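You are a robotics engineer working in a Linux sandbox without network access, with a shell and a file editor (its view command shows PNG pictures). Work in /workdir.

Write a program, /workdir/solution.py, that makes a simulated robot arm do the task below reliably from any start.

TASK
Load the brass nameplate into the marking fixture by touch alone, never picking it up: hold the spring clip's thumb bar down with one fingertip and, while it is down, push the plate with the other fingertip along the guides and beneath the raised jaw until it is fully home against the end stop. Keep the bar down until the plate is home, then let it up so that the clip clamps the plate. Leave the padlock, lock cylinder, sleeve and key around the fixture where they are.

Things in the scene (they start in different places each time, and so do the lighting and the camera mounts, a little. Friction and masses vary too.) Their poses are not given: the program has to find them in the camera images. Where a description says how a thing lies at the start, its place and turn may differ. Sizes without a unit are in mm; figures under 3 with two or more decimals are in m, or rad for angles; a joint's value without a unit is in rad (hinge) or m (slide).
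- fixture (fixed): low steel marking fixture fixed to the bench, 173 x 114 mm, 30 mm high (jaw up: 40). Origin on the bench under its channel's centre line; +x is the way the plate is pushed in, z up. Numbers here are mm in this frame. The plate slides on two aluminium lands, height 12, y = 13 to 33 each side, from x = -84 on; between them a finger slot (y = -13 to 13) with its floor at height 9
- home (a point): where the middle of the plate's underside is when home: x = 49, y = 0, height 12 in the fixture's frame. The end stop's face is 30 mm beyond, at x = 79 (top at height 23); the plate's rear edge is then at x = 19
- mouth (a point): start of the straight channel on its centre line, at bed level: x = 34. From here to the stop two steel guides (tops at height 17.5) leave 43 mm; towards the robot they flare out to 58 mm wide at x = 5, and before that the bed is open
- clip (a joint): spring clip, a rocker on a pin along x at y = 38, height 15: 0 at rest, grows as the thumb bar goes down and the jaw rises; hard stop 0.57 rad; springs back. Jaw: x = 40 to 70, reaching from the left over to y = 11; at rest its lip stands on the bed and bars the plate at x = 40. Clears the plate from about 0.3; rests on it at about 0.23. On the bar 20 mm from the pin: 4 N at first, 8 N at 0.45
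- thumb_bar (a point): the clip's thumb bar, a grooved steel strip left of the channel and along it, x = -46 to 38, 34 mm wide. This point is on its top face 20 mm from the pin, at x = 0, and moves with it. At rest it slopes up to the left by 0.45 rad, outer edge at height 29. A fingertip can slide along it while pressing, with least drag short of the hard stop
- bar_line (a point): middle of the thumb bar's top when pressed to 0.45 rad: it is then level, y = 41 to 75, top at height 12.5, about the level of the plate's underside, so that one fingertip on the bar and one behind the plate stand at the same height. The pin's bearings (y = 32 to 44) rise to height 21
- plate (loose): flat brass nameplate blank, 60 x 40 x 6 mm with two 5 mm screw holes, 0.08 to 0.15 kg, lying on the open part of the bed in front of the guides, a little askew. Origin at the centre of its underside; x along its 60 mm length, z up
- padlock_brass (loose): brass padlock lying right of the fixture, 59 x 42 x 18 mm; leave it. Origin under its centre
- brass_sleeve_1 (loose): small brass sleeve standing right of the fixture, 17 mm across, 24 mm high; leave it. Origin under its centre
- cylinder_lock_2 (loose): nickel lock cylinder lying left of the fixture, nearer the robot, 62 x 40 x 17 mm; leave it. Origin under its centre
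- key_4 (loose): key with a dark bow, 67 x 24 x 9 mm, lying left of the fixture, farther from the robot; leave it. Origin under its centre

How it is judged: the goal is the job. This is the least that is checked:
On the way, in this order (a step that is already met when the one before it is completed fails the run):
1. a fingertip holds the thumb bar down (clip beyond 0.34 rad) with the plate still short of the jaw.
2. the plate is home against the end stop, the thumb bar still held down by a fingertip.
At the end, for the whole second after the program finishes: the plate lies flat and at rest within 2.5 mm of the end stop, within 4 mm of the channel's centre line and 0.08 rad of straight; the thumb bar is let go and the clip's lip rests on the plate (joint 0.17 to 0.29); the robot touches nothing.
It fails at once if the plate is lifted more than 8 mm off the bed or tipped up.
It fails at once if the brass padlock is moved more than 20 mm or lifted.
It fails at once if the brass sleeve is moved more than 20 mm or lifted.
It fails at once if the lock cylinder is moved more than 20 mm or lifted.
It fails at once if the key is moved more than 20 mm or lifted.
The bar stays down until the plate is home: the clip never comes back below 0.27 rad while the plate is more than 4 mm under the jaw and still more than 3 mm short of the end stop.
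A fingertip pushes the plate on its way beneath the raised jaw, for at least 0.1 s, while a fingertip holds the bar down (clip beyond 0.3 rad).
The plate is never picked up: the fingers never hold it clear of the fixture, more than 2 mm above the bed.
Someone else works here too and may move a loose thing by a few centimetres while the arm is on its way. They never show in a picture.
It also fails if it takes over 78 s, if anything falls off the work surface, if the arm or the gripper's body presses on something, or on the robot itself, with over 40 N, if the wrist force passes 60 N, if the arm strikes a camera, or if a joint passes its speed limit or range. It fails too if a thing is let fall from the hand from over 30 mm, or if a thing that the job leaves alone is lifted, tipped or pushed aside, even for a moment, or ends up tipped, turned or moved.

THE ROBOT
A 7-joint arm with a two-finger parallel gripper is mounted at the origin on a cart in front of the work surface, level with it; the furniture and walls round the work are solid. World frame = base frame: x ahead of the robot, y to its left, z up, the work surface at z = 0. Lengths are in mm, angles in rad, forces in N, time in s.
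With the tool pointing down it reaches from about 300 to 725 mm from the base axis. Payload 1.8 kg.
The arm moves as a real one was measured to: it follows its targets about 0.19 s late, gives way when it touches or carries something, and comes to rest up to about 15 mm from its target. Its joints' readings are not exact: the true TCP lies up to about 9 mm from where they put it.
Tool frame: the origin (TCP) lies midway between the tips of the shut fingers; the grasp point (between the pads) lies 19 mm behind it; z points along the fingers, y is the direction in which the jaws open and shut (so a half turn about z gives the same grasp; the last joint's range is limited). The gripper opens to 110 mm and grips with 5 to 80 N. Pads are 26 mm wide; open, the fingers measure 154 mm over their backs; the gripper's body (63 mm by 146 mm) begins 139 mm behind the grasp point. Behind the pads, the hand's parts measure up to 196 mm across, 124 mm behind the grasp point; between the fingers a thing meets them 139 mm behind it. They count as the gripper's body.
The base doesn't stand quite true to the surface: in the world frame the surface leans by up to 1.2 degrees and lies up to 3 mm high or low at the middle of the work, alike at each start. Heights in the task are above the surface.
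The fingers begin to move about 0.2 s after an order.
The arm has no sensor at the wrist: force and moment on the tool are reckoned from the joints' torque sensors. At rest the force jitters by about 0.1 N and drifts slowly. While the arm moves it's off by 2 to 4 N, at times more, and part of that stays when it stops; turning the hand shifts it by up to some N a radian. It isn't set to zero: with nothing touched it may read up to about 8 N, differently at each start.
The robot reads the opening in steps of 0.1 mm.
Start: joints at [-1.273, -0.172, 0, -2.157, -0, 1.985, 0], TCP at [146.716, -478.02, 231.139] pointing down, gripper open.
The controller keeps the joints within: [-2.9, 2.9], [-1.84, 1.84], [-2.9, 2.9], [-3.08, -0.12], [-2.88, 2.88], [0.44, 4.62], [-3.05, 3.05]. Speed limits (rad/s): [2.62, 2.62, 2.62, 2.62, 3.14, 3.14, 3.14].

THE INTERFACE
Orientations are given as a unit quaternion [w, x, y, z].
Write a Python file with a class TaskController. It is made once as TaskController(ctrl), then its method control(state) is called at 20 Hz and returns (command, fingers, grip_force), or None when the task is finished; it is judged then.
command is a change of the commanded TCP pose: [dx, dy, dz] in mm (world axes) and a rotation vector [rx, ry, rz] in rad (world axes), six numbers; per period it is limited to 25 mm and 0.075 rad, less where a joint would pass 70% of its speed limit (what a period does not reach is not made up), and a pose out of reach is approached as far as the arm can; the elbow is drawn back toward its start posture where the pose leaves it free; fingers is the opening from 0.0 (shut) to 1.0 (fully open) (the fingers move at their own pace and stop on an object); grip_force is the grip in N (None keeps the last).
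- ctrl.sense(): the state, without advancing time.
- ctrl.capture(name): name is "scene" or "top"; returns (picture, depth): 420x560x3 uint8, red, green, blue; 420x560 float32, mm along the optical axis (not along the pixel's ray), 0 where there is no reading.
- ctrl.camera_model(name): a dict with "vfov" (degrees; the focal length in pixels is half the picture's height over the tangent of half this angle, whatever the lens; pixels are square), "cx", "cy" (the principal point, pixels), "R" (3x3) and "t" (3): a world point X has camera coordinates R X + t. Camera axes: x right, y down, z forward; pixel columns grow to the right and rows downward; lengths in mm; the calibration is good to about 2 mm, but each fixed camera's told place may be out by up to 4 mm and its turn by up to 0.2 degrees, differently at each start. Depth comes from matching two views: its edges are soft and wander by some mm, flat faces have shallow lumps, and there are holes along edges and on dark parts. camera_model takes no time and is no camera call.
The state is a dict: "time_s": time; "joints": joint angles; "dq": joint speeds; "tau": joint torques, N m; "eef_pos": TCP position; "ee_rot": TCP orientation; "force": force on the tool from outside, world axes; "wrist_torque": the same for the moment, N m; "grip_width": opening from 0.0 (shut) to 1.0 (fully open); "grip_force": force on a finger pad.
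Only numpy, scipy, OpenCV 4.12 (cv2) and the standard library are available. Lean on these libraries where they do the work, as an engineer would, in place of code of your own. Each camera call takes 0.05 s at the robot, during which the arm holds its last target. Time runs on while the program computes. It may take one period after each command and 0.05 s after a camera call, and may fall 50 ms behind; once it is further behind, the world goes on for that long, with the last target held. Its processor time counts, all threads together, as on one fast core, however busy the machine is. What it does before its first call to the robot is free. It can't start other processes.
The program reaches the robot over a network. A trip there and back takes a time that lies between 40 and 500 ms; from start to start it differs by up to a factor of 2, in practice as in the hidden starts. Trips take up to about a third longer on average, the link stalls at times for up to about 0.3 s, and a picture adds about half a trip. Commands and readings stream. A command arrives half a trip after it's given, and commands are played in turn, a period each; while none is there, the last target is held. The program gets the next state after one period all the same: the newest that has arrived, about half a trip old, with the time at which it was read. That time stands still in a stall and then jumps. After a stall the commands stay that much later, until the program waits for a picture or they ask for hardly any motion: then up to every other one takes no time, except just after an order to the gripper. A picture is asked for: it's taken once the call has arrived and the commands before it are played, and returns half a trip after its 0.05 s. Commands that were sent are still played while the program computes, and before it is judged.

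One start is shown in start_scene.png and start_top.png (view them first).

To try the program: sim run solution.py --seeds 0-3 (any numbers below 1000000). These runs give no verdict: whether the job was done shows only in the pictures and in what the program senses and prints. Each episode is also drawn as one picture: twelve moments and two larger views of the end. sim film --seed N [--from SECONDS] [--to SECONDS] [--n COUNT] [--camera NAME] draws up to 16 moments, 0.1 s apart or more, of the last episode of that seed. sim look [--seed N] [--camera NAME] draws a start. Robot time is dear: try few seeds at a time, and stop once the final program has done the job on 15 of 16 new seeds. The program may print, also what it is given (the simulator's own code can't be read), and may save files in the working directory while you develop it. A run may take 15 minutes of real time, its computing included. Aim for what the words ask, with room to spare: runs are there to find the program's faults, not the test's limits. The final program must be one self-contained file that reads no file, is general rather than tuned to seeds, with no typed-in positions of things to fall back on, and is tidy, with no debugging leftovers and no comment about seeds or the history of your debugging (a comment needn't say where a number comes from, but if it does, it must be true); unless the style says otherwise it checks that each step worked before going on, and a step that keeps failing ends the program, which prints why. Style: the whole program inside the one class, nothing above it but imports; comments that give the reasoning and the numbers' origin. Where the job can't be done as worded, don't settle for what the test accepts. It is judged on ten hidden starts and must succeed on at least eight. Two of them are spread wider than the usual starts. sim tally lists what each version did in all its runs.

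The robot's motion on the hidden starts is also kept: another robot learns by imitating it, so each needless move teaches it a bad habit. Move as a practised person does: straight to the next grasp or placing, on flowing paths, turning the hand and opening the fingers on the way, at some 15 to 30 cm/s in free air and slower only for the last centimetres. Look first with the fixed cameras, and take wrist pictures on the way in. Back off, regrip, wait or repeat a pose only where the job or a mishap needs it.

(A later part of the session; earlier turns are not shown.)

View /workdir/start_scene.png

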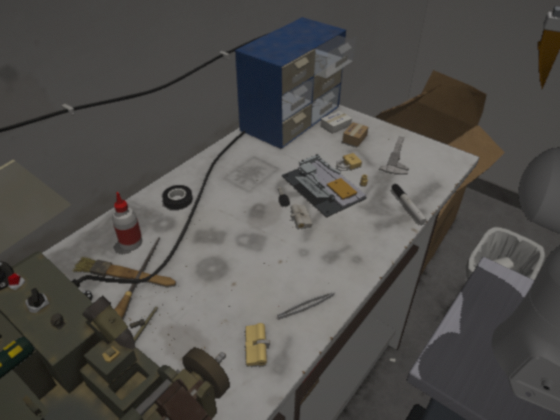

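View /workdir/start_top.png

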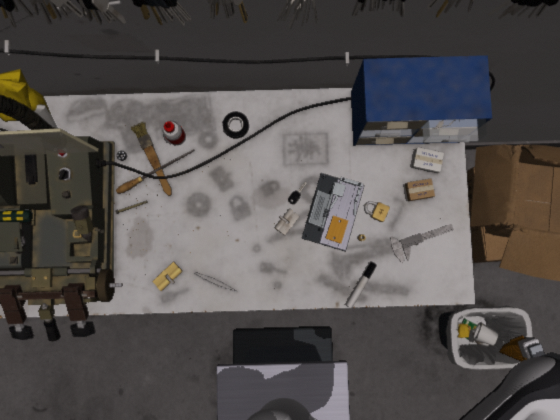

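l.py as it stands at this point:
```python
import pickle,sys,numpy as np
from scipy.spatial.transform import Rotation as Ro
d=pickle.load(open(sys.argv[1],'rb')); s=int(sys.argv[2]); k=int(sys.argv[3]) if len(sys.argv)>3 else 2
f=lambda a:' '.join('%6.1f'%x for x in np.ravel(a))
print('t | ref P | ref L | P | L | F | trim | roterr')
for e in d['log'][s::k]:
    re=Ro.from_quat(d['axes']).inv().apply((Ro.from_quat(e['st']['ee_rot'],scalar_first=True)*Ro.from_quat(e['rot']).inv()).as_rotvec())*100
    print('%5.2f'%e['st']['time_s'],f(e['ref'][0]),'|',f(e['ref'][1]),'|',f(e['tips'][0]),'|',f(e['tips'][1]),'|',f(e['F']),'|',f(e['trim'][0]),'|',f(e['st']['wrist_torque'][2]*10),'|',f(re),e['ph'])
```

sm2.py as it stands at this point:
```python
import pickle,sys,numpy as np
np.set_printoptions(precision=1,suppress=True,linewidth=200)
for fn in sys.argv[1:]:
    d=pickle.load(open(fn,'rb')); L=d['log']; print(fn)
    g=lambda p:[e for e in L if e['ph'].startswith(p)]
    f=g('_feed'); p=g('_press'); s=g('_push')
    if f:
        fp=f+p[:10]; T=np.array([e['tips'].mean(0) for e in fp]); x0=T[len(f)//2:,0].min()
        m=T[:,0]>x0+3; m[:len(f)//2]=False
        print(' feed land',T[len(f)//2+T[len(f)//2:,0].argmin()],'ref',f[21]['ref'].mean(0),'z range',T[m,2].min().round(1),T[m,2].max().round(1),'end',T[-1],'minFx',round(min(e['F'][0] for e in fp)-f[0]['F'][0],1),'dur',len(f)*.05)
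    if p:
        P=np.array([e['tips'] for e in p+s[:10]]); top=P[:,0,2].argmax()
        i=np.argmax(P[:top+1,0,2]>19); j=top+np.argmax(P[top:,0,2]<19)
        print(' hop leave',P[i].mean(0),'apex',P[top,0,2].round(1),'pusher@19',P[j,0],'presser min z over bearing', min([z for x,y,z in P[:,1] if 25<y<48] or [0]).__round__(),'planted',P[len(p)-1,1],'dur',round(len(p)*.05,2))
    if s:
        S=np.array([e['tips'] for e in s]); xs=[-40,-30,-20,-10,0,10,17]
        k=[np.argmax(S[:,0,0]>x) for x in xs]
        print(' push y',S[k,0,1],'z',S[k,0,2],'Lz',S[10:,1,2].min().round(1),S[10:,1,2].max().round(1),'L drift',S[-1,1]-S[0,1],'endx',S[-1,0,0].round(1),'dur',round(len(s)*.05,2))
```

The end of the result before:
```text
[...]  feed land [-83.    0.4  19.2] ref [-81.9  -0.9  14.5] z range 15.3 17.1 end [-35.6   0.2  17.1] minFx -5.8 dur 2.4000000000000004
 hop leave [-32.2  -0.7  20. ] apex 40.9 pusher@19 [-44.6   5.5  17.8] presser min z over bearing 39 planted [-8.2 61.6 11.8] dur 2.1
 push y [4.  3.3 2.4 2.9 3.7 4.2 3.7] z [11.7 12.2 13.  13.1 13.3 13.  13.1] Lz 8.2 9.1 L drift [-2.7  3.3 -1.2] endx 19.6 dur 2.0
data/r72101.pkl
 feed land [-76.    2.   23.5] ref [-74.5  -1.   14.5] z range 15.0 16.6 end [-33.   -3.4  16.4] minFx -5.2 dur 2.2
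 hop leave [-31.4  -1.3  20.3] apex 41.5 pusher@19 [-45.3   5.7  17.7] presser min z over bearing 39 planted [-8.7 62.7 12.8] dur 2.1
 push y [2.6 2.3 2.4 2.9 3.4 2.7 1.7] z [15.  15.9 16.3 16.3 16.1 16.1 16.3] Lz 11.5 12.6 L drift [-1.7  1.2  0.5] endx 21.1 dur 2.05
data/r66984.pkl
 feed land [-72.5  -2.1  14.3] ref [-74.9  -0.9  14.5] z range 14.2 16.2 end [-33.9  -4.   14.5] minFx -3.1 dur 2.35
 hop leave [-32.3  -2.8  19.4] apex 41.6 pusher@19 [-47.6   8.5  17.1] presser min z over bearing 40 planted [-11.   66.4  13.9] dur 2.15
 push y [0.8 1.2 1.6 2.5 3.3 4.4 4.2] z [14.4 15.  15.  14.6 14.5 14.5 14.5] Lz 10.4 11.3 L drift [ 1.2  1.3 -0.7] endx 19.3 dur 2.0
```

```bash
cd /workdir && python3 l.py data/r72101.pkl 100 2 2>/dev/null| head -46 | cut -c1-185; python3 trk.py 207:72101 106:66984 205:48531
```

```text
t | ref P | ref L | P | L | F | trim | roterr
 6.22  -49.5   -7.3   14.5 |  -49.5    6.7   14.5 |  -68.6  -11.3   16.5 |  -68.6    2.8   16.5 |   -2.0    0.7   -1.8 |    5.5   -3.7   -2.0 |    0.5 |   -0.1    0.5   -1.4 _feed
 6.33  -44.3   -7.2   14.5 |  -44.3    6.8   14.5 |  -63.6  -11.5   16.6 |  -63.6    2.6   16.6 |   -1.4    0.5   -1.5 |    5.5   -3.2   -2.3 |    0.3 |   -0.2    0.0   -1.3 _feed
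 6.42  -40.0   -7.1   14.5 |  -40.0    6.9   14.5 |  -58.3  -11.6   16.3 |  -58.3    2.6   16.3 |   -3.6    0.1    0.6 |    5.5   -2.6   -2.6 |    0.9 |   -0.4   -0.4   -1.2 _feed
 6.53  -37.1   -7.0   14.5 |  -37.1    7.0   14.5 |  -52.6  -11.5   16.3 |  -52.6    2.6   16.3 |   -3.4    0.3    1.0 |    5.5   -2.0   -2.8 |    1.1 |   -0.5   -0.8   -1.1 _feed
 6.62  -36.0   -7.0   14.5 |  -36.0    7.0   14.5 |  -47.6  -11.3   16.3 |  -47.7    2.8   16.3 |   -2.3    1.3    1.3 |    5.5   -1.4   -3.1 |   -0.6 |   -0.6   -1.0   -0.9 _feed
 6.72  -36.5   -7.0   17.2 |  -36.5    7.0   17.2 |  -42.7  -11.1   16.2 |  -42.8    3.0   16.2 |   -3.1    0.7    0.8 |    5.5   -0.8   -3.1 |    0.2 |   -0.8   -1.0   -0.8 _press
 6.82  -37.9   -7.0   24.0 |  -37.9    7.0   24.0 |  -38.4  -10.9   15.9 |  -38.5    3.2   15.9 |   -2.6    0.7    0.9 |    5.5   -0.3   -3.1 |    0.2 |   -0.9   -1.1   -0.6 _press
 6.92  -39.7   -6.9   32.4 |  -39.2    7.7   32.4 |  -35.1  -10.7   15.2 |  -35.2    3.4   15.1 |   -2.4    0.4    1.1 |    5.5    0.3   -3.1 |    0.3 |   -1.0   -1.1    2.9 _press
 7.03  -42.0   -6.2   40.2 |  -38.8   11.3   40.2 |  -34.8  -10.8   15.2 |  -34.9    3.4   15.1 |   -2.3    0.0   -0.7 |    5.5    0.8   -3.1 |    0.4 |   -1.3   -1.0   17.8 _press
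 7.13  -44.2   -5.0   45.3 |  -36.5   17.5   45.3 |  -32.9  -10.5   16.4 |  -33.1    3.7   16.3 |   -2.1   -1.1   -2.2 |    5.5    1.3   -3.1 |    1.9 |   -1.5   -1.9   33.0 _press
 7.22  -45.8   -3.5   46.0 |  -32.4   25.3   46.0 |  -31.7   -9.3   18.5 |  -31.7    4.9   18.4 |   -1.4   -0.5   -2.9 |    5.5    1.7   -3.1 |    1.5 |   -1.5   -2.7   42.7 _press
 7.33  -47.5   -1.9   46.0 |  -27.8   33.9   46.0 |  -31.7   -7.7   22.9 |  -30.7    6.9   22.8 |   -1.1   -0.2   -1.1 |    5.5    1.9   -3.1 |    1.0 |   -1.3   -3.4   42.4 _press
 7.42  -49.1   -0.3   46.0 |  -23.3   42.3   46.0 |  -31.8   -7.0   29.3 |  -28.5   10.2   29.3 |    1.1   -1.2   -1.6 |    5.5    2.0   -3.1 |   -0.2 |   -1.6   -4.0   35.3 _press
 7.53  -50.4    1.1   45.1 |  -19.1   49.9   45.1 |  -32.1   -6.4   35.2 |  -25.3   15.6   35.2 |   -1.4   -1.3   -2.8 |    5.5    2.3   -3.1 |    1.8 |   -1.9   -4.5   26.6 _press
 7.62  -51.2    2.2   42.8 |  -15.7   55.6   42.6 |  -33.5   -5.0   38.5 |  -21.8   23.2   38.6 |   -0.1   -2.0   -2.0 |    5.5    2.5   -3.1 |    1.4 |   -1.8   -4.6   19.1 _press
 7.72  -51.4    2.8   39.2 |  -13.6   58.7   38.7 |  -36.2   -3.1   40.0 |  -18.9   32.2   40.2 |    0.7   -2.0   -2.0 |    5.5    2.8   -3.1 |    0.1 |   -1.4   -4.4   13.3 _press
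 7.83  -50.9    2.8   34.6 |  -12.9   59.0   33.8 |  -39.5   -1.0   41.2 |  -16.2   41.3   41.4 |    0.2   -2.4   -1.4 |    5.5    2.9   -3.1 |    0.7 |   -0.7   -3.9    9.0 _press
 7.92  -50.2    2.8   29.3 |  -12.2   59.0   28.2 |  -42.0    0.6   41.5 |  -13.3   49.5   41.6 |    1.4   -2.7   -1.3 |    5.5    3.0   -3.1 |   -0.3 |   -0.1   -3.6    6.1 _press
 8.01  -49.5    2.8   23.7 |  -11.5   59.0   22.1 |  -43.1    1.5   40.3 |  -10.8   54.7   40.3 |    0.6   -1.9   -0.8 |    5.5    3.1   -3.1 |    0.1 |    0.4   -3.5    4.6 _press
 8.12  -48.8    2.8   17.8 |  -10.8   59.0   15.9 |  -44.0    2.1   36.7 |   -8.8   58.7   36.5 |    2.1   -0.5    0.2 |    5.0    3.1   -3.1 |   -1.8 |    0.8   -3.3    3.6 _press
 8.22  -48.1    2.8   12.2 |  -10.1   59.0    9.8 |  -44.9    3.0   31.6 |   -8.9   60.3   31.0 |    1.2   -1.4   -0.4 |    4.2    3.1   -3.1 |   -0.6 |    1.2   -2.8    3.2 _press
 8.32  -47.4    2.8    6.9 |   -9.4   59.0    4.2 |  -44.8    4.0   27.7 |   -8.7   61.3   26.9 |   -1.8   -1.2    2.7 |    3.5    2.9   -3.0 |    2.0 |    1.7   -2.7    3.0 _press
 8.43  -46.9    2.8    2.3 |   -8.9   59.0   -0.7 |  -45.0    5.0   24.1 |   -8.8   62.2   23.1 |   -0.6   -0.7    3.6 |    3.0    2.5   -3.0 |    0.6 |    2.1   -2.5    2.8 _press
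 8.53  -46.4    2.8   -1.3 |   -8.4   59.0   -4.6 |  -45.1    5.5   21.0 |   -8.8   62.7   19.7 |   -1.1   -1.4    4.5 |    2.5    2.0   -2.9 |    1.3 |    2.4   -2.3    2.6 _press
 8.62  -46.1    2.8   -3.6 |   -8.1   59.0   -7.1 |  -45.3    5.7   17.7 |   -8.8   62.8   16.2 |   -0.7   -2.1    3.9 |    2.2    1.5   -2.7 |    1.4 |    2.6   -2.1    2.4 _press
 8.72  -46.0    2.8   -4.5 |   -8.0   59.0   -8.0 |  -45.3    5.6   14.5 |   -8.7   62.7   12.8 |   -0.7   -2.1    9.3 |    1.9    1.0   -2.6 |    1.0 |    2.7   -1.8    2.1 _press
 8.82  -45.3    2.8   -4.5 |   -8.4   62.6   -8.0 |  -45.1    5.7   14.2 |   -8.3   62.6   12.2 |   -1.8   -1.9   10.6 |    2.5   -1.8   -2.4 |    1.4 |    2.8   -1.4   -2.0 _push
 8.93  -43.5    2.8   -4.5 |   -8.4   62.6   -8.0 |  -45.2    5.7   14.1 |   -8.3   62.6   12.0 |   -2.3   -1.9   11.4 |    2.4   -2.0   -2.3 |    1.9 |    3.0   -1.3   -4.4 _push
 9.03  -40.6    2.8   -4.5 |   -8.4   62.6   -8.0 |  -45.2    5.6   14.2 |   -8.3   62.5   12.0 |   -3.0   -1.4   11.7 |    2.3   -2.0   -2.1 |    1.8 |    3.4   -1.0   -8.0 _push
 9.13  -36.8    2.8   -4.5 |   -8.4   62.6   -8.0 |  -45.0    5.0   14.4 |   -8.3   62.7   11.8 |   -3.1   -2.5   11.4 |    2.2   -2.2   -1.9 |    2.3 |    3.5   -0.6  -12.3 _push
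 9.22  -32.2    2.7   -4.5 |   -8.4   62.6   -8.0 |  -44.6    3.6   14.5 |   -8.2   62.5   11.5 |   -2.7   -1.5   12.6 |    2.2   -2.2   -1.8 |    1.5 |    3.5   -0.1  -17.4 _push
 9.32  -27.1    2.5   -4.5 |   -8.4   62.6   -8.0 |  -43.0    2.8   14.7 |   -8.2   62.3   11.6 |   -2.9   -1.0   12.1 |    2.2   -2.2   -1.8 |    1.5 |    3.6    0.5  -22.9 _push
 9.43  -21.5    2.2   -4.5 |   -8.4   62.6   -8.0 |  -39.7    2.6   15.0 |   -8.1   62.3   11.6 |   -1.4   -0.8   12.1 |    2.2   -2.1   -1.7 |    0.1 |    3.4    1.0  -27.5 _push
 9.52  -15.6    2.0   -4.5 |   -8.4   62.6   -8.0 |  -36.1    2.3   15.3 |   -8.0   62.3   11.7 |   -2.0    0.7   11.8 |    2.1   -2.2   -1.7 |    0.2 |    3.0    1.7  -32.2 _push
 9.62   -9.5    2.0   -4.5 |   -8.4   62.6   -8.0 |  -31.1    2.2   15.7 |   -7.9   62.3   11.8 |   -0.6    0.1    9.3 |    2.1   -2.2   -1.8 |   -1.3 |    2.3    2.3  -35.1 _push
 9.72   -3.4    2.0   -4.5 |   -8.4   62.6   -8.0 |  -26.5    2.2   16.1 |   -7.9   62.5   12.0 |   -0.6   -0.7    9.0 |    2.1   -2.3   -1.9 |    0.1 |    1.5    3.0  -38.2 _push
 9.82    2.5    2.0   -4.5 |   -8.4   62.6   -8.0 |  -20.0    2.3   16.2 |   -7.5   62.7   12.0 |   -1.7    0.3   10.6 |    2.1   -2.7   -2.0 |   -0.1 |    0.5    3.3  -38.4 _push
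 9.93    8.1    2.0   -4.5 |   -8.4   62.6   -8.0 |  -13.7    2.5   16.5 |   -7.0   63.0   12.2 |   -2.2    0.9   10.2 |    2.2   -3.0   -2.1 |   -0.6 |   -0.3    3.6  -37.9 _push
10.03   13.2    2.0   -4.5 |   -8.4   62.6   -8.0 |   -7.3    2.9   16.3 |   -6.5   63.4   12.0 |   -3.9    1.1   11.6 |    2.4   -3.3   -2.2 |   -0.5 |   -1.0    3.5  -35.9 _push
10.10   17.8    2.0   -4.5 |   -8.4   62.6   -8.0 |   -2.7    3.2   16.1 |   -6.2   63.7   11.9 |   -3.9    2.2   13.8 |    2.3   -2.9   -2.3 |   -2.6 |   -1.3    3.2  -35.1 _push
10.21   21.6    2.0   -4.5 |   -8.4   62.6   -8.0 |    3.7    3.5   16.0 |   -5.9   64.2   12.0 |   -4.2    3.3   14.1 |    2.5   -3.3   -2.4 |   -4.6 |   -1.3    2.6  -30.3 _push
10.32   24.5    2.0   -4.5 |   -8.4   62.6   -8.0 |    8.7    3.2   16.1 |   -6.4   64.2   12.2 |   -6.0    2.0   14.5 |    2.5   -3.2   -2.5 |   -6.2 |   -1.2    2.1  -25.5 _push
10.43   26.3    2.0   -4.5 |   -8.4   62.6   -8.0 |   13.3    2.5   16.2 |   -6.8   64.2   12.3 |   -7.5    2.6   13.5 |    2.4   -3.0   -2.5 |   -7.6 |   -1.0    1.7  -20.7 _push
10.52   27.0    2.0   -4.5 |   -8.4   62.6   -8.0 |   16.6    2.1   16.2 |   -7.2   63.9   12.4 |   -7.5    1.6   14.5 |    2.1   -2.5   -2.6 |   -7.3 |   -0.8    1.7  -16.2 _push
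10.62   27.0    2.0   -4.5 |   -8.4   62.6   -8.0 |   20.2    1.6   16.2 |   -7.4   64.0   12.5 |   -7.9    1.9   14.4 |    2.1   -2.5   -2.6 |   -8.4 |   -0.5    1.6  -11.2 _push
seed 207 start [-32.27   0.19  -0.04]
   P [-45.1   5.7] plate [-0.01  2.    0.  ] rear y 2.0 front y 2.0
   P [-45.2   5.6] plate [-0.35  1.98 -0.  ] rear y 2.1 front y 1.9
   P [-44.6   3.6] plate [-0.07  2.    0.  ] rear y 2.0 front y 2.0
   P [-41.4   2.6] plate [-0.43  1.94 -0.01] rear y 2.1 front y 1.7
seed 106 start [-31.98  -0.79  -0.07]
   P [-47.4   8.4] plate [-1.  0.  0.] rear y 0.0 front y 0.0
   P [-47.2   8.3] plate [-1.  0.  0.] rear y 0.0 front y 0.0
   P [-46.2   6.9] plate [-0.53  0.29  0.01] rear y -0.0 front y 0.6
   P [-44.2   1.3] plate [-0.35  0.04  0.02] rear y -0.7 front y 0.7
seed 205 start [-40.     0.    -0.07]
   P [-44.8   5.9] plate [-4.86  2.36 -0.  ] rear y 2.5 front y 2.2
   P [-44.6   5.8] plate [-4.88  2.32 -0.  ] rear y 2.4 front y 2.2
   P [-44.1   5. ] plate [-4.91  2.31  0.  ] rear y 2.3 front y 2.3
   P [-40.8   4.2] plate [-5.04  2.14  0.02] rear y 1.5 front y 2.8
```

```bash
cd /workdir && sed -i 's/FEED_HEIGHT = 14.5      # about midway between the lands (12) and the plate.s top (18)/FEED_HEIGHT = 14.0      # between the lands (12) and the plate'"'"'s top (18); the tips ride about 1 mm high/' solution.py && grep -n FEED_HEIGHT solution.py | head -1
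(cat solution.py wrap.txt; echo "TaskController.ROLL=-5") > fa.py; (cat solution.py wrap.txt; echo "TaskController.ROLL=9") > fb.py
sim run fa.py --seeds 207 | tee o.txt; sim run fb.py --seeds 106 | tee -a o.txt;  python3 sm2.py $(grep -o 'data/r.*pkl' o.txt)
```

```text
40:    FEED_HEIGHT = 14.0      # between the lands (12) and the plate's top (18); the tips ride about 1 mm high
seed 207: ran (24.87 s, 0.56 s of it while the program computed)
  peaks (forces smoothed over 0.04 s; joint_speed as a share of its limit): {'wrist_N': 22.95, 'joint_speed': 0.3}
  printed:
    0.00 plate [-34.    -2.    -0.03]
    4.47 bias [-1.94 -4.46  4.18] fixture [592.64 -27.77  -0.67] 0.04
    4.47 plate [-35.  -2.   0.]
    22.24 plate [40.   -1.   -0.03]
    The plate is at x = 40, y = -1 mm, not home: the plate jammed on its way
    Stopped: the plate is not to be seen on the fixture
    data/r72101.pkl
seed 207 drawn, picture: /workdir/pics/film_97_207.png
1 run
seed 106: ran (14.58 s, 0.57 s of it while the program computed)
  peaks (forces smoothed over 0.04 s; joint_speed as a share of its limit): {'wrist_N': 19.4, 'joint_speed': 0.3}
  printed:
    0.00 plate [-34.    -3.    -0.07]
    4.46 bias [0.8  3.42 4.77] fixture [ 554.1  -132.36   -0.02] -0.02
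    4.46 plate [-34.  -4.   0.]
    13.19 plate [49.    0.    0.07]
    The plate is home under the clip, seen at x = 49, y = 0 mm.
    data/r66984.pkl
seed 106 drawn, picture: /workdir/pics/film_98_106.png
1 run
data/r72101.pkl
 feed land [-76.    2.   23.1] ref [-74.5  -1.   14. ] z range 14.8 16.4 end [-33.8  -3.5  16.4] minFx -5.4 dur 2.2
 hop leave [-31.7  -1.2  20.2] apex 41.4 pusher@19 [-45.3   5.6  17.6] presser min z over bearing 39 planted [-8.7 62.6 12.7] dur 2.1
 push y [2.4 3.8 7.4 9.4 7.8 5.5 5.5] z [15.  16.  16.4 16.4 14.9 13.9 13.9] Lz 11.5 13.0 L drift [-17.3   0.7  -0.1] endx 4.5 dur 11.35
data/r66984.pkl
 feed land [-72.3  -1.3  14. ] ref [-74.9  -0.9  14. ] z range 14.1 15.8 end [-34.7  -4.3  14.5] minFx -3.4 dur 2.35
 hop leave [-32.5  -3.   19.2] apex 41.4 pusher@19 [-47.6   8.2  17. ] presser min z over bearing 40 planted [-11.   66.3  13.7] dur 2.15
 push y [ 0.6 -0.8 -3.5 -4.9 -4.3 -3.2 -3.1] z [14.4 14.9 14.9 14.5 14.4 14.4 14.4] Lz 10.4 11.3 L drift [ 0.8  2.1 -0.6] endx 18.8 dur 2.0
```

```bash
cd /workdir && python3 l.py data/r72101.pkl 176 3 2>/dev/null| head -70 | cut -c1-185
```

```text
t | ref P | ref L | P | L | F | trim | roterr
10.03   13.2    8.5   -4.5 |   -8.4   62.5   -8.0 |   -7.2    9.4   16.4 |   -6.6   63.4   12.0 |   -5.1    1.1   13.4 |    2.5   -3.3   -2.4 |   -2.3 |   -1.6    3.5  -39.6 _push
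10.18   19.8    8.5   -4.5 |   -8.4   62.5   -8.0 |   -3.5    9.3   16.3 |  -10.4   63.5   12.1 |   -7.7    2.1   15.8 |    2.3   -2.7   -2.6 |  -11.5 |   -2.2    3.7  -35.8 _push
10.32   18.2    8.5   -4.5 |   -8.4   62.5   -8.0 |   -3.4    8.6   16.2 |  -17.5   63.5   12.4 |   -9.5    2.5   16.5 |    3.0   -4.0   -2.7 |  -12.1 |   -2.0    4.5  -21.1 _push
10.47    9.6    8.5   -4.5 |   -8.4   62.5   -8.0 |   -3.5    8.1   16.0 |  -25.1   63.7   12.7 |  -11.9    2.9   16.3 |    3.7   -6.9   -2.7 |  -12.3 |   -1.0    5.7    4.5 _push
10.62    8.7    8.5   -4.5 |   -8.4   62.5   -8.0 |   -3.9    7.6   15.9 |  -28.9   63.5   13.0 |  -12.3    3.5   16.5 |    3.5   -6.7   -2.6 |  -10.9 |   -0.3    6.3   11.1 _push
10.78    8.7    8.5   -4.5 |   -8.4   62.5   -8.0 |   -4.4    5.9   16.0 |  -27.8   63.5   12.7 |   -9.2    4.3   14.2 |    3.3   -6.1   -2.5 |   -5.0 |   -0.4    5.8    7.6 _push
10.93    8.7    8.5   -4.5 |   -8.4   62.5   -8.0 |   -5.8    5.3   15.5 |  -27.1   63.0   12.3 |   -7.0    3.9   13.7 |    2.7   -4.2   -2.5 |   -3.0 |    0.2    5.6    4.4 _push
11.07    8.7    8.5   -4.5 |   -8.4   62.5   -8.0 |   -6.1    5.3   15.4 |  -27.0   63.0   12.2 |   -7.6    3.4   14.3 |    1.8   -1.2   -2.4 |   -2.3 |    0.7    5.6    3.7 _push
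11.22    8.7    8.5   -4.5 |   -8.4   62.5   -8.0 |   -6.5    6.0   15.3 |  -26.9   62.9   12.0 |   -8.7    3.2   15.6 |    1.2    0.6   -2.4 |   -2.5 |    0.8    5.7    3.5 _push
11.38    8.7    8.5   -4.5 |   -8.4   62.5   -8.0 |   -7.1    8.3   15.2 |  -26.7   63.0   11.8 |  -10.8    3.3   18.0 |    1.3    0.4   -2.3 |   -2.7 |    0.5    5.7    3.5 _push
11.52    8.7    8.5   -4.5 |   -8.4   62.5   -8.0 |   -7.8   10.5   15.2 |  -26.5   62.6   11.8 |   -9.8    3.4   17.5 |    1.7   -0.9   -2.3 |   -3.1 |   -0.1    5.7    3.4 _push
11.68    8.7    8.5   -4.5 |   -8.4   62.5   -8.0 |   -8.0   11.0   15.3 |  -26.1   61.7   11.8 |   -9.2    3.7   16.8 |    2.0   -2.0   -2.3 |   -3.3 |   -0.6    5.6    3.3 _push
11.82    8.7    8.5   -4.5 |   -8.4   62.5   -8.0 |   -8.0   10.7   15.4 |  -26.1   61.9   11.8 |   -9.3    3.8   16.4 |    2.1   -2.1   -2.3 |   -3.0 |   -0.6    5.6    3.1 _push
11.97    8.7    8.5   -4.5 |   -8.4   62.5   -8.0 |   -7.9    9.9   15.4 |  -26.3   62.4   11.8 |   -9.2    4.2   16.6 |    2.3   -2.7   -2.4 |   -3.3 |   -0.6    5.6    2.8 _push
12.12   10.4    8.5   -4.5 |   -8.4   62.5   -8.0 |   -7.8    9.4   15.5 |  -26.4   62.6   11.9 |   -9.0    4.3   16.4 |    2.3   -2.9   -2.4 |   -3.6 |   -0.9    5.7   -0.3 _push
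12.28   14.5    8.5   -4.5 |   -8.4   62.5   -8.0 |   -7.9    9.2   15.5 |  -26.4   62.6   11.9 |   -9.0    4.3   16.3 |    2.4   -3.0   -2.4 |   -3.3 |   -1.4    5.8   -7.1 _push
12.43   19.5    8.5   -4.5 |   -8.4   62.5   -8.0 |   -7.4    8.8   15.6 |  -26.3   62.7   11.9 |   -9.9    4.1   16.3 |    2.6   -3.2   -2.5 |   -3.8 |   -1.9    5.5  -14.4 _push
12.57   24.1    8.5   -4.5 |   -8.4   62.5   -8.0 |   -5.3    8.8   15.4 |  -26.5   62.8   12.0 |   -9.8    2.9   15.1 |    2.6   -3.2   -2.5 |   -4.5 |   -1.8    5.5  -17.2 _push
12.72   26.8    8.5   -4.5 |   -8.4   62.5   -8.0 |   -2.7    8.5   15.1 |  -27.3   63.0   12.2 |  -11.6    1.3   17.0 |    2.4   -2.7   -2.4 |   -7.5 |   -1.2    5.9  -15.7 _push
12.88   27.0    8.5   -4.5 |   -8.4   62.5   -8.0 |    0.1    7.8   14.9 |  -28.2   63.1   12.4 |  -12.2    2.2   15.7 |    2.0   -2.2   -2.2 |  -12.0 |   -0.3    6.4  -11.0 _push
13.03   27.0    8.5   -4.5 |   -8.4   62.5   -8.0 |    2.6    6.9   14.8 |  -28.8   63.0   12.5 |  -12.5    1.4   16.7 |    1.7   -1.7   -1.9 |  -12.5 |    0.4    6.8   -7.3 _push
13.18   27.0    8.5   -4.5 |   -8.4   62.5   -8.0 |    3.5    6.7   14.8 |  -29.0   62.9   12.5 |  -12.0    1.5   15.6 |    1.5   -1.4   -1.7 |  -13.5 |    0.8    7.0   -5.9 _push
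13.32   27.0    8.5   -4.5 |   -8.4   62.5   -8.0 |    3.4    6.9   14.9 |  -28.9   62.6   12.5 |  -11.9    1.5   15.7 |    1.3   -1.1   -1.4 |  -13.6 |    1.2    7.0   -5.7 _push
13.47   27.0    8.5   -4.5 |   -8.4   62.5   -8.0 |    3.4    7.3   15.0 |  -28.8   62.5   12.4 |  -12.1    1.9   15.3 |    1.2   -0.9   -1.2 |  -13.7 |    1.3    7.0   -5.5 _push
13.62   27.0    8.5   -4.5 |   -8.4   62.5   -8.0 |    3.6    7.7   15.1 |  -28.7   62.5   12.3 |  -11.7    1.7   15.5 |    1.2   -1.0   -1.0 |  -13.0 |    1.2    6.8   -5.2 _push
13.78   27.0    8.5   -4.5 |   -8.4   62.5   -8.0 |    3.7    8.2   15.3 |  -28.5   62.6   12.3 |  -11.5    1.5   15.9 |    1.3   -1.0   -0.9 |  -12.3 |    1.0    6.7   -4.9 _push
13.93   27.0    8.5   -4.5 |   -8.4   62.5   -8.0 |    3.8    8.5   15.4 |  -28.5   62.7   12.2 |  -11.5    1.4   15.3 |    1.3   -1.1   -0.8 |  -12.3 |    0.9    6.6   -4.6 _push
14.07   27.0    8.5   -4.5 |   -8.4   62.5   -8.0 |    3.9    8.6   15.5 |  -28.5   62.8   12.1 |  -11.8    1.8   16.0 |    1.4   -1.2   -0.8 |  -12.6 |    0.8    6.5   -4.5 _push
14.22   27.0    8.5   -4.5 |   -8.4   62.5   -8.0 |    3.9    8.6   15.5 |  -28.6   62.8   12.1 |  -11.7    2.1   15.7 |    1.4   -1.3   -0.7 |  -13.0 |    0.6    6.4   -4.4 _push
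14.38   24.1    8.5   -4.5 |   -8.4   62.5   -8.0 |    4.0    8.5   15.6 |  -28.6   62.8   12.0 |  -11.5    2.1   15.8 |    2.5   -3.0   -0.7 |  -13.1 |    0.6    6.3   -0.5 _push
14.53   16.8    8.5   -4.5 |   -8.4   62.5   -8.0 |    4.0    8.5   15.6 |  -28.7   62.9   12.0 |  -11.7    2.3   16.0 |    3.6   -5.5   -0.8 |  -13.5 |    0.9    6.3   10.1 _push
14.67   15.9    8.5   -4.5 |   -8.4   62.5   -8.0 |    4.0    8.2   15.7 |  -28.6   62.7   12.0 |  -11.4    4.1   15.6 |    3.6   -5.6   -0.8 |  -13.5 |    0.7    6.3   11.1 _push
14.82   15.9    8.5   -4.5 |   -8.4   62.5   -8.0 |    3.2    7.2   16.1 |  -27.3   63.3   11.8 |  -12.1    3.5   16.9 |    3.7   -5.8   -0.9 |   -4.2 |   -0.0    5.6    7.0 _push
14.97   15.9    8.5   -4.5 |   -8.4   62.5   -8.0 |    2.2    7.0   16.2 |  -26.6   63.3   11.7 |  -12.8    3.3   19.1 |    3.3   -4.8   -1.1 |   -3.2 |   -0.3    5.2    4.6 _push
15.10   15.9    8.5   -4.5 |   -8.4   62.5   -8.0 |    1.8    7.0   16.2 |  -26.6   63.3   11.7 |  -12.6    3.4   18.7 |    2.0   -2.1   -1.3 |   -3.3 |   -0.2    5.2    4.0 _push
15.28   15.9    8.5   -4.5 |   -8.4   62.5   -8.0 |    1.7    6.8   16.1 |  -26.6   63.3   11.7 |  -12.7    3.3   18.3 |    1.4   -0.7   -1.5 |   -3.1 |   -0.1    5.1    3.7 _push
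15.43   15.9    8.5   -4.5 |   -8.4   62.5   -8.0 |    0.9    8.2   15.9 |  -26.6   63.3   11.7 |  -12.3    3.0   18.4 |    1.3   -0.6   -1.7 |   -3.1 |   -0.3    5.0    3.6 _push
15.57   15.9    8.5   -4.5 |   -8.4   62.5   -8.0 |   -0.1   10.4   15.8 |  -26.4   63.1   11.8 |  -11.6    2.9   18.1 |    1.9   -1.8   -1.8 |   -3.1 |   -0.7    4.9    3.6 _push
15.72   15.9    8.5   -4.5 |   -8.4   62.5   -8.0 |   -0.4   11.0   15.8 |  -26.1   62.6   11.9 |  -10.0    2.5   17.2 |    2.4   -3.0   -1.9 |   -2.8 |   -1.0    4.7    3.5 _push
15.86   15.9    8.5   -4.5 |   -8.4   62.5   -8.0 |   -0.5   10.8   15.7 |  -26.1   62.6   11.9 |   -9.3    2.8   17.4 |    2.4   -2.9   -2.0 |   -2.6 |   -0.9    4.7    3.2 _push
16.02   15.9    8.5   -4.5 |   -8.4   62.5   -8.0 |   -0.4    9.9   15.8 |  -26.4   63.0   11.9 |   -9.3    2.8   16.8 |    2.6   -3.4   -2.1 |   -2.5 |   -0.9    4.6    2.9 _push
16.18   17.0    8.5   -4.5 |   -8.4   62.5   -8.0 |   -0.3    9.3   15.8 |  -26.5   63.1   11.9 |   -8.5    2.6   16.1 |    2.7   -3.6   -2.2 |   -2.2 |   -1.1    4.5    1.1 _push
16.32   19.4    8.5   -4.5 |   -8.4   62.5   -8.0 |   -0.3    9.1   15.8 |  -26.5   63.2   11.9 |   -8.4    2.3   16.1 |    2.8   -3.7   -2.3 |   -2.2 |   -1.3    4.3   -2.7 _push
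16.48   22.5    8.5   -4.5 |   -8.4   62.5   -8.0 |   -0.1    8.7   15.8 |  -26.6   63.2   12.0 |   -8.1    1.7   15.5 |    2.9   -3.8   -2.3 |   -1.9 |   -1.7    4.1   -7.1 _push
16.62   25.3    8.5   -4.5 |   -8.4   62.5   -8.0 |    0.9    8.7   15.9 |  -26.7   63.3   12.2 |   -7.8    1.6   14.2 |    2.9   -3.6   -2.4 |   -2.1 |   -1.8    4.1   -9.2 _push
16.75   26.9    8.5   -4.5 |   -8.4   62.5   -8.0 |    2.8    8.5   16.0 |  -26.8   63.4   12.4 |   -7.3    2.4   12.0 |    2.8   -3.4   -2.4 |   -3.4 |   -1.5    4.1   -8.6 _push
16.90   27.0    8.5   -4.5 |   -8.4   62.5   -8.0 |    5.0    8.1   15.8 |  -27.1   63.4   12.4 |   -8.3    2.5   10.9 |    2.6   -3.1   -2.4 |   -4.8 |   -1.1    4.3   -5.6 _push
17.07   27.0    8.5   -4.5 |   -8.4   62.5   -8.0 |    7.3    7.8   15.7 |  -27.2   63.5   12.5 |   -8.4    3.0   12.1 |    2.6   -3.1   -2.3 |   -6.3 |   -0.6    4.4   -2.7 _push
17.23   27.0    8.5   -4.5 |   -8.4   62.5   -8.0 |    7.9    7.8   15.6 |  -27.3   63.5   12.5 |   -8.2    2.3   12.4 |    2.6   -3.0   -2.3 |   -6.1 |   -0.4    4.5   -1.8 _push
17.38   27.0    8.5   -4.5 |   -8.4   62.5   -8.0 |    8.0    7.9   15.6 |  -27.3   63.4   12.5 |   -8.9    2.6   12.5 |    2.5   -2.9   -2.2 |   -6.4 |   -0.3    4.6   -1.7 _push
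17.52   27.0    8.5   -4.5 |   -8.4   62.5   -8.0 |    7.9    8.0   15.6 |  -27.2   63.3   12.5 |   -9.1    2.8   12.5 |    2.4   -2.8   -2.1 |   -6.6 |   -0.1    4.7   -1.7 _push
17.68   27.0    8.5   -4.5 |   -8.4   62.5   -8.0 |    7.9    8.0   15.6 |  -27.1   63.3   12.6 |   -9.3    2.9   12.6 |    2.4   -2.7   -2.0 |   -6.7 |   -0.0    4.7   -1.7 _push
17.83   27.0    8.5   -4.5 |   -8.4   62.5   -8.0 |    7.9    8.1   15.6 |  -27.1   63.2   12.5 |   -9.5    3.2   12.7 |    2.4   -2.7   -1.9 |   -6.8 |    0.1    4.8   -1.7 _push
17.97   27.0    8.5   -4.5 |   -8.4   62.5   -8.0 |    7.9    8.1   15.6 |  -27.0   63.2   12.6 |   -9.6    3.2   12.9 |    2.3   -2.6   -1.8 |   -6.8 |    0.3    4.9   -1.7 _push
18.11   27.0    8.5   -4.5 |   -8.4   62.5   -8.0 |    7.9    8.2   15.6 |  -27.0   63.2   12.6 |   -9.6    3.3   12.9 |    2.3   -2.7   -1.7 |   -6.8 |    0.4    5.0   -1.7 _push
18.27   27.0    8.5   -4.5 |   -8.4   62.5   -8.0 |    7.9    8.2   15.6 |  -27.0   63.2   12.6 |   -9.6    3.0   12.8 |    2.3   -2.7   -1.6 |   -6.8 |    0.5    5.1   -1.7 _push
18.43   25.2    8.5   -4.5 |   -8.4   62.5   -8.0 |    7.9    8.3   15.6 |  -27.0   63.3   12.6 |   -9.6    2.9   12.6 |    3.3   -4.3   -1.5 |   -6.6 |    0.6    5.1    0.7 _push
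18.57   20.4    8.5   -4.5 |   -8.4   62.5   -8.0 |    7.9    8.3   15.6 |  -27.0   63.3   12.6 |   -9.8    2.8   12.6 |    4.3   -6.3   -1.4 |   -6.5 |    0.9    5.1    7.3 _push
18.73   19.9    8.5   -4.5 |   -8.4   62.5   -8.0 |    7.9    8.2   15.6 |  -26.9   63.2   12.6 |   -9.7    3.9   12.6 |    4.3   -6.6   -1.3 |   -7.2 |    1.0    5.2    8.0 _push
18.88   19.9    8.5   -4.5 |   -8.4   62.5   -8.0 |    7.6    7.0   15.9 |  -26.4   63.5   12.4 |  -10.3    3.5   13.3 |    4.3   -6.4   -1.3 |   -3.1 |    0.8    4.9    5.6 _push
19.02   19.9    8.5   -4.5 |   -8.4   62.5   -8.0 |    7.0    6.4   15.9 |  -26.1   63.5   12.2 |  -11.2    4.3   15.0 |    3.6   -5.2   -1.3 |   -3.7 |    0.5    4.8    4.0 _push
19.17   19.9    8.5   -4.5 |   -8.4   62.5   -8.0 |    6.9    6.3   15.9 |  -26.0   63.4   12.1 |  -11.9    4.0   14.9 |    2.3   -2.7   -1.3 |   -3.3 |    0.7    4.9    3.6 _push
19.32   19.9    8.5   -4.5 |   -8.4   62.5   -8.0 |    6.7    6.4   15.9 |  -26.0   63.4   12.1 |  -11.5    3.8   15.5 |    1.6   -1.3   -1.4 |   -3.2 |    0.7    4.9    3.5 _push
19.48   19.9    8.5   -4.5 |   -8.4   62.5   -8.0 |    5.8    8.0   15.6 |  -25.8   63.4   11.9 |  -13.2    2.3   18.0 |    1.5   -1.0   -1.5 |   -2.5 |    0.6    4.9    3.3 _push
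19.62   19.9    8.5   -4.5 |   -8.4   62.5   -8.0 |    4.6   10.1   15.6 |  -25.8   63.4   11.9 |  -12.1    1.1   17.4 |    2.1   -2.2   -1.5 |   -1.7 |    0.3    4.8    3.2 _push
19.77   19.9    8.5   -4.5 |   -8.4   62.5   -8.0 |    4.2   10.7   15.6 |  -25.4   62.9   12.0 |  -10.7    1.7   17.0 |    2.6   -3.2   -1.5 |   -1.9 |    0.1    4.7    3.1 _push
19.93   19.9    8.5   -4.5 |   -8.4   62.5   -8.0 |    4.2   10.6   15.6 |  -25.4   62.8   12.0 |  -11.0    2.0   16.6 |    2.6   -3.2   -1.6 |   -2.1 |    0.0    4.7    3.0 _push
20.06   19.9    8.5   -4.5 |   -8.4   62.5   -8.0 |    4.5   10.0   15.6 |  -25.7   63.2   11.9 |  -10.5    1.9   16.6 |    2.9   -3.7   -1.6 |   -2.0 |   -0.1    4.6    3.0 _push
20.22   14.3    8.5   -4.5 |  -12.6   62.5   -8.0 |    4.7    9.3   15.8 |  -25.8   63.3   12.0 |  -10.1    2.9   15.8 |    2.9   -3.7   -1.6 |   -2.4 |    0.0    4.6    4.9 _release
```

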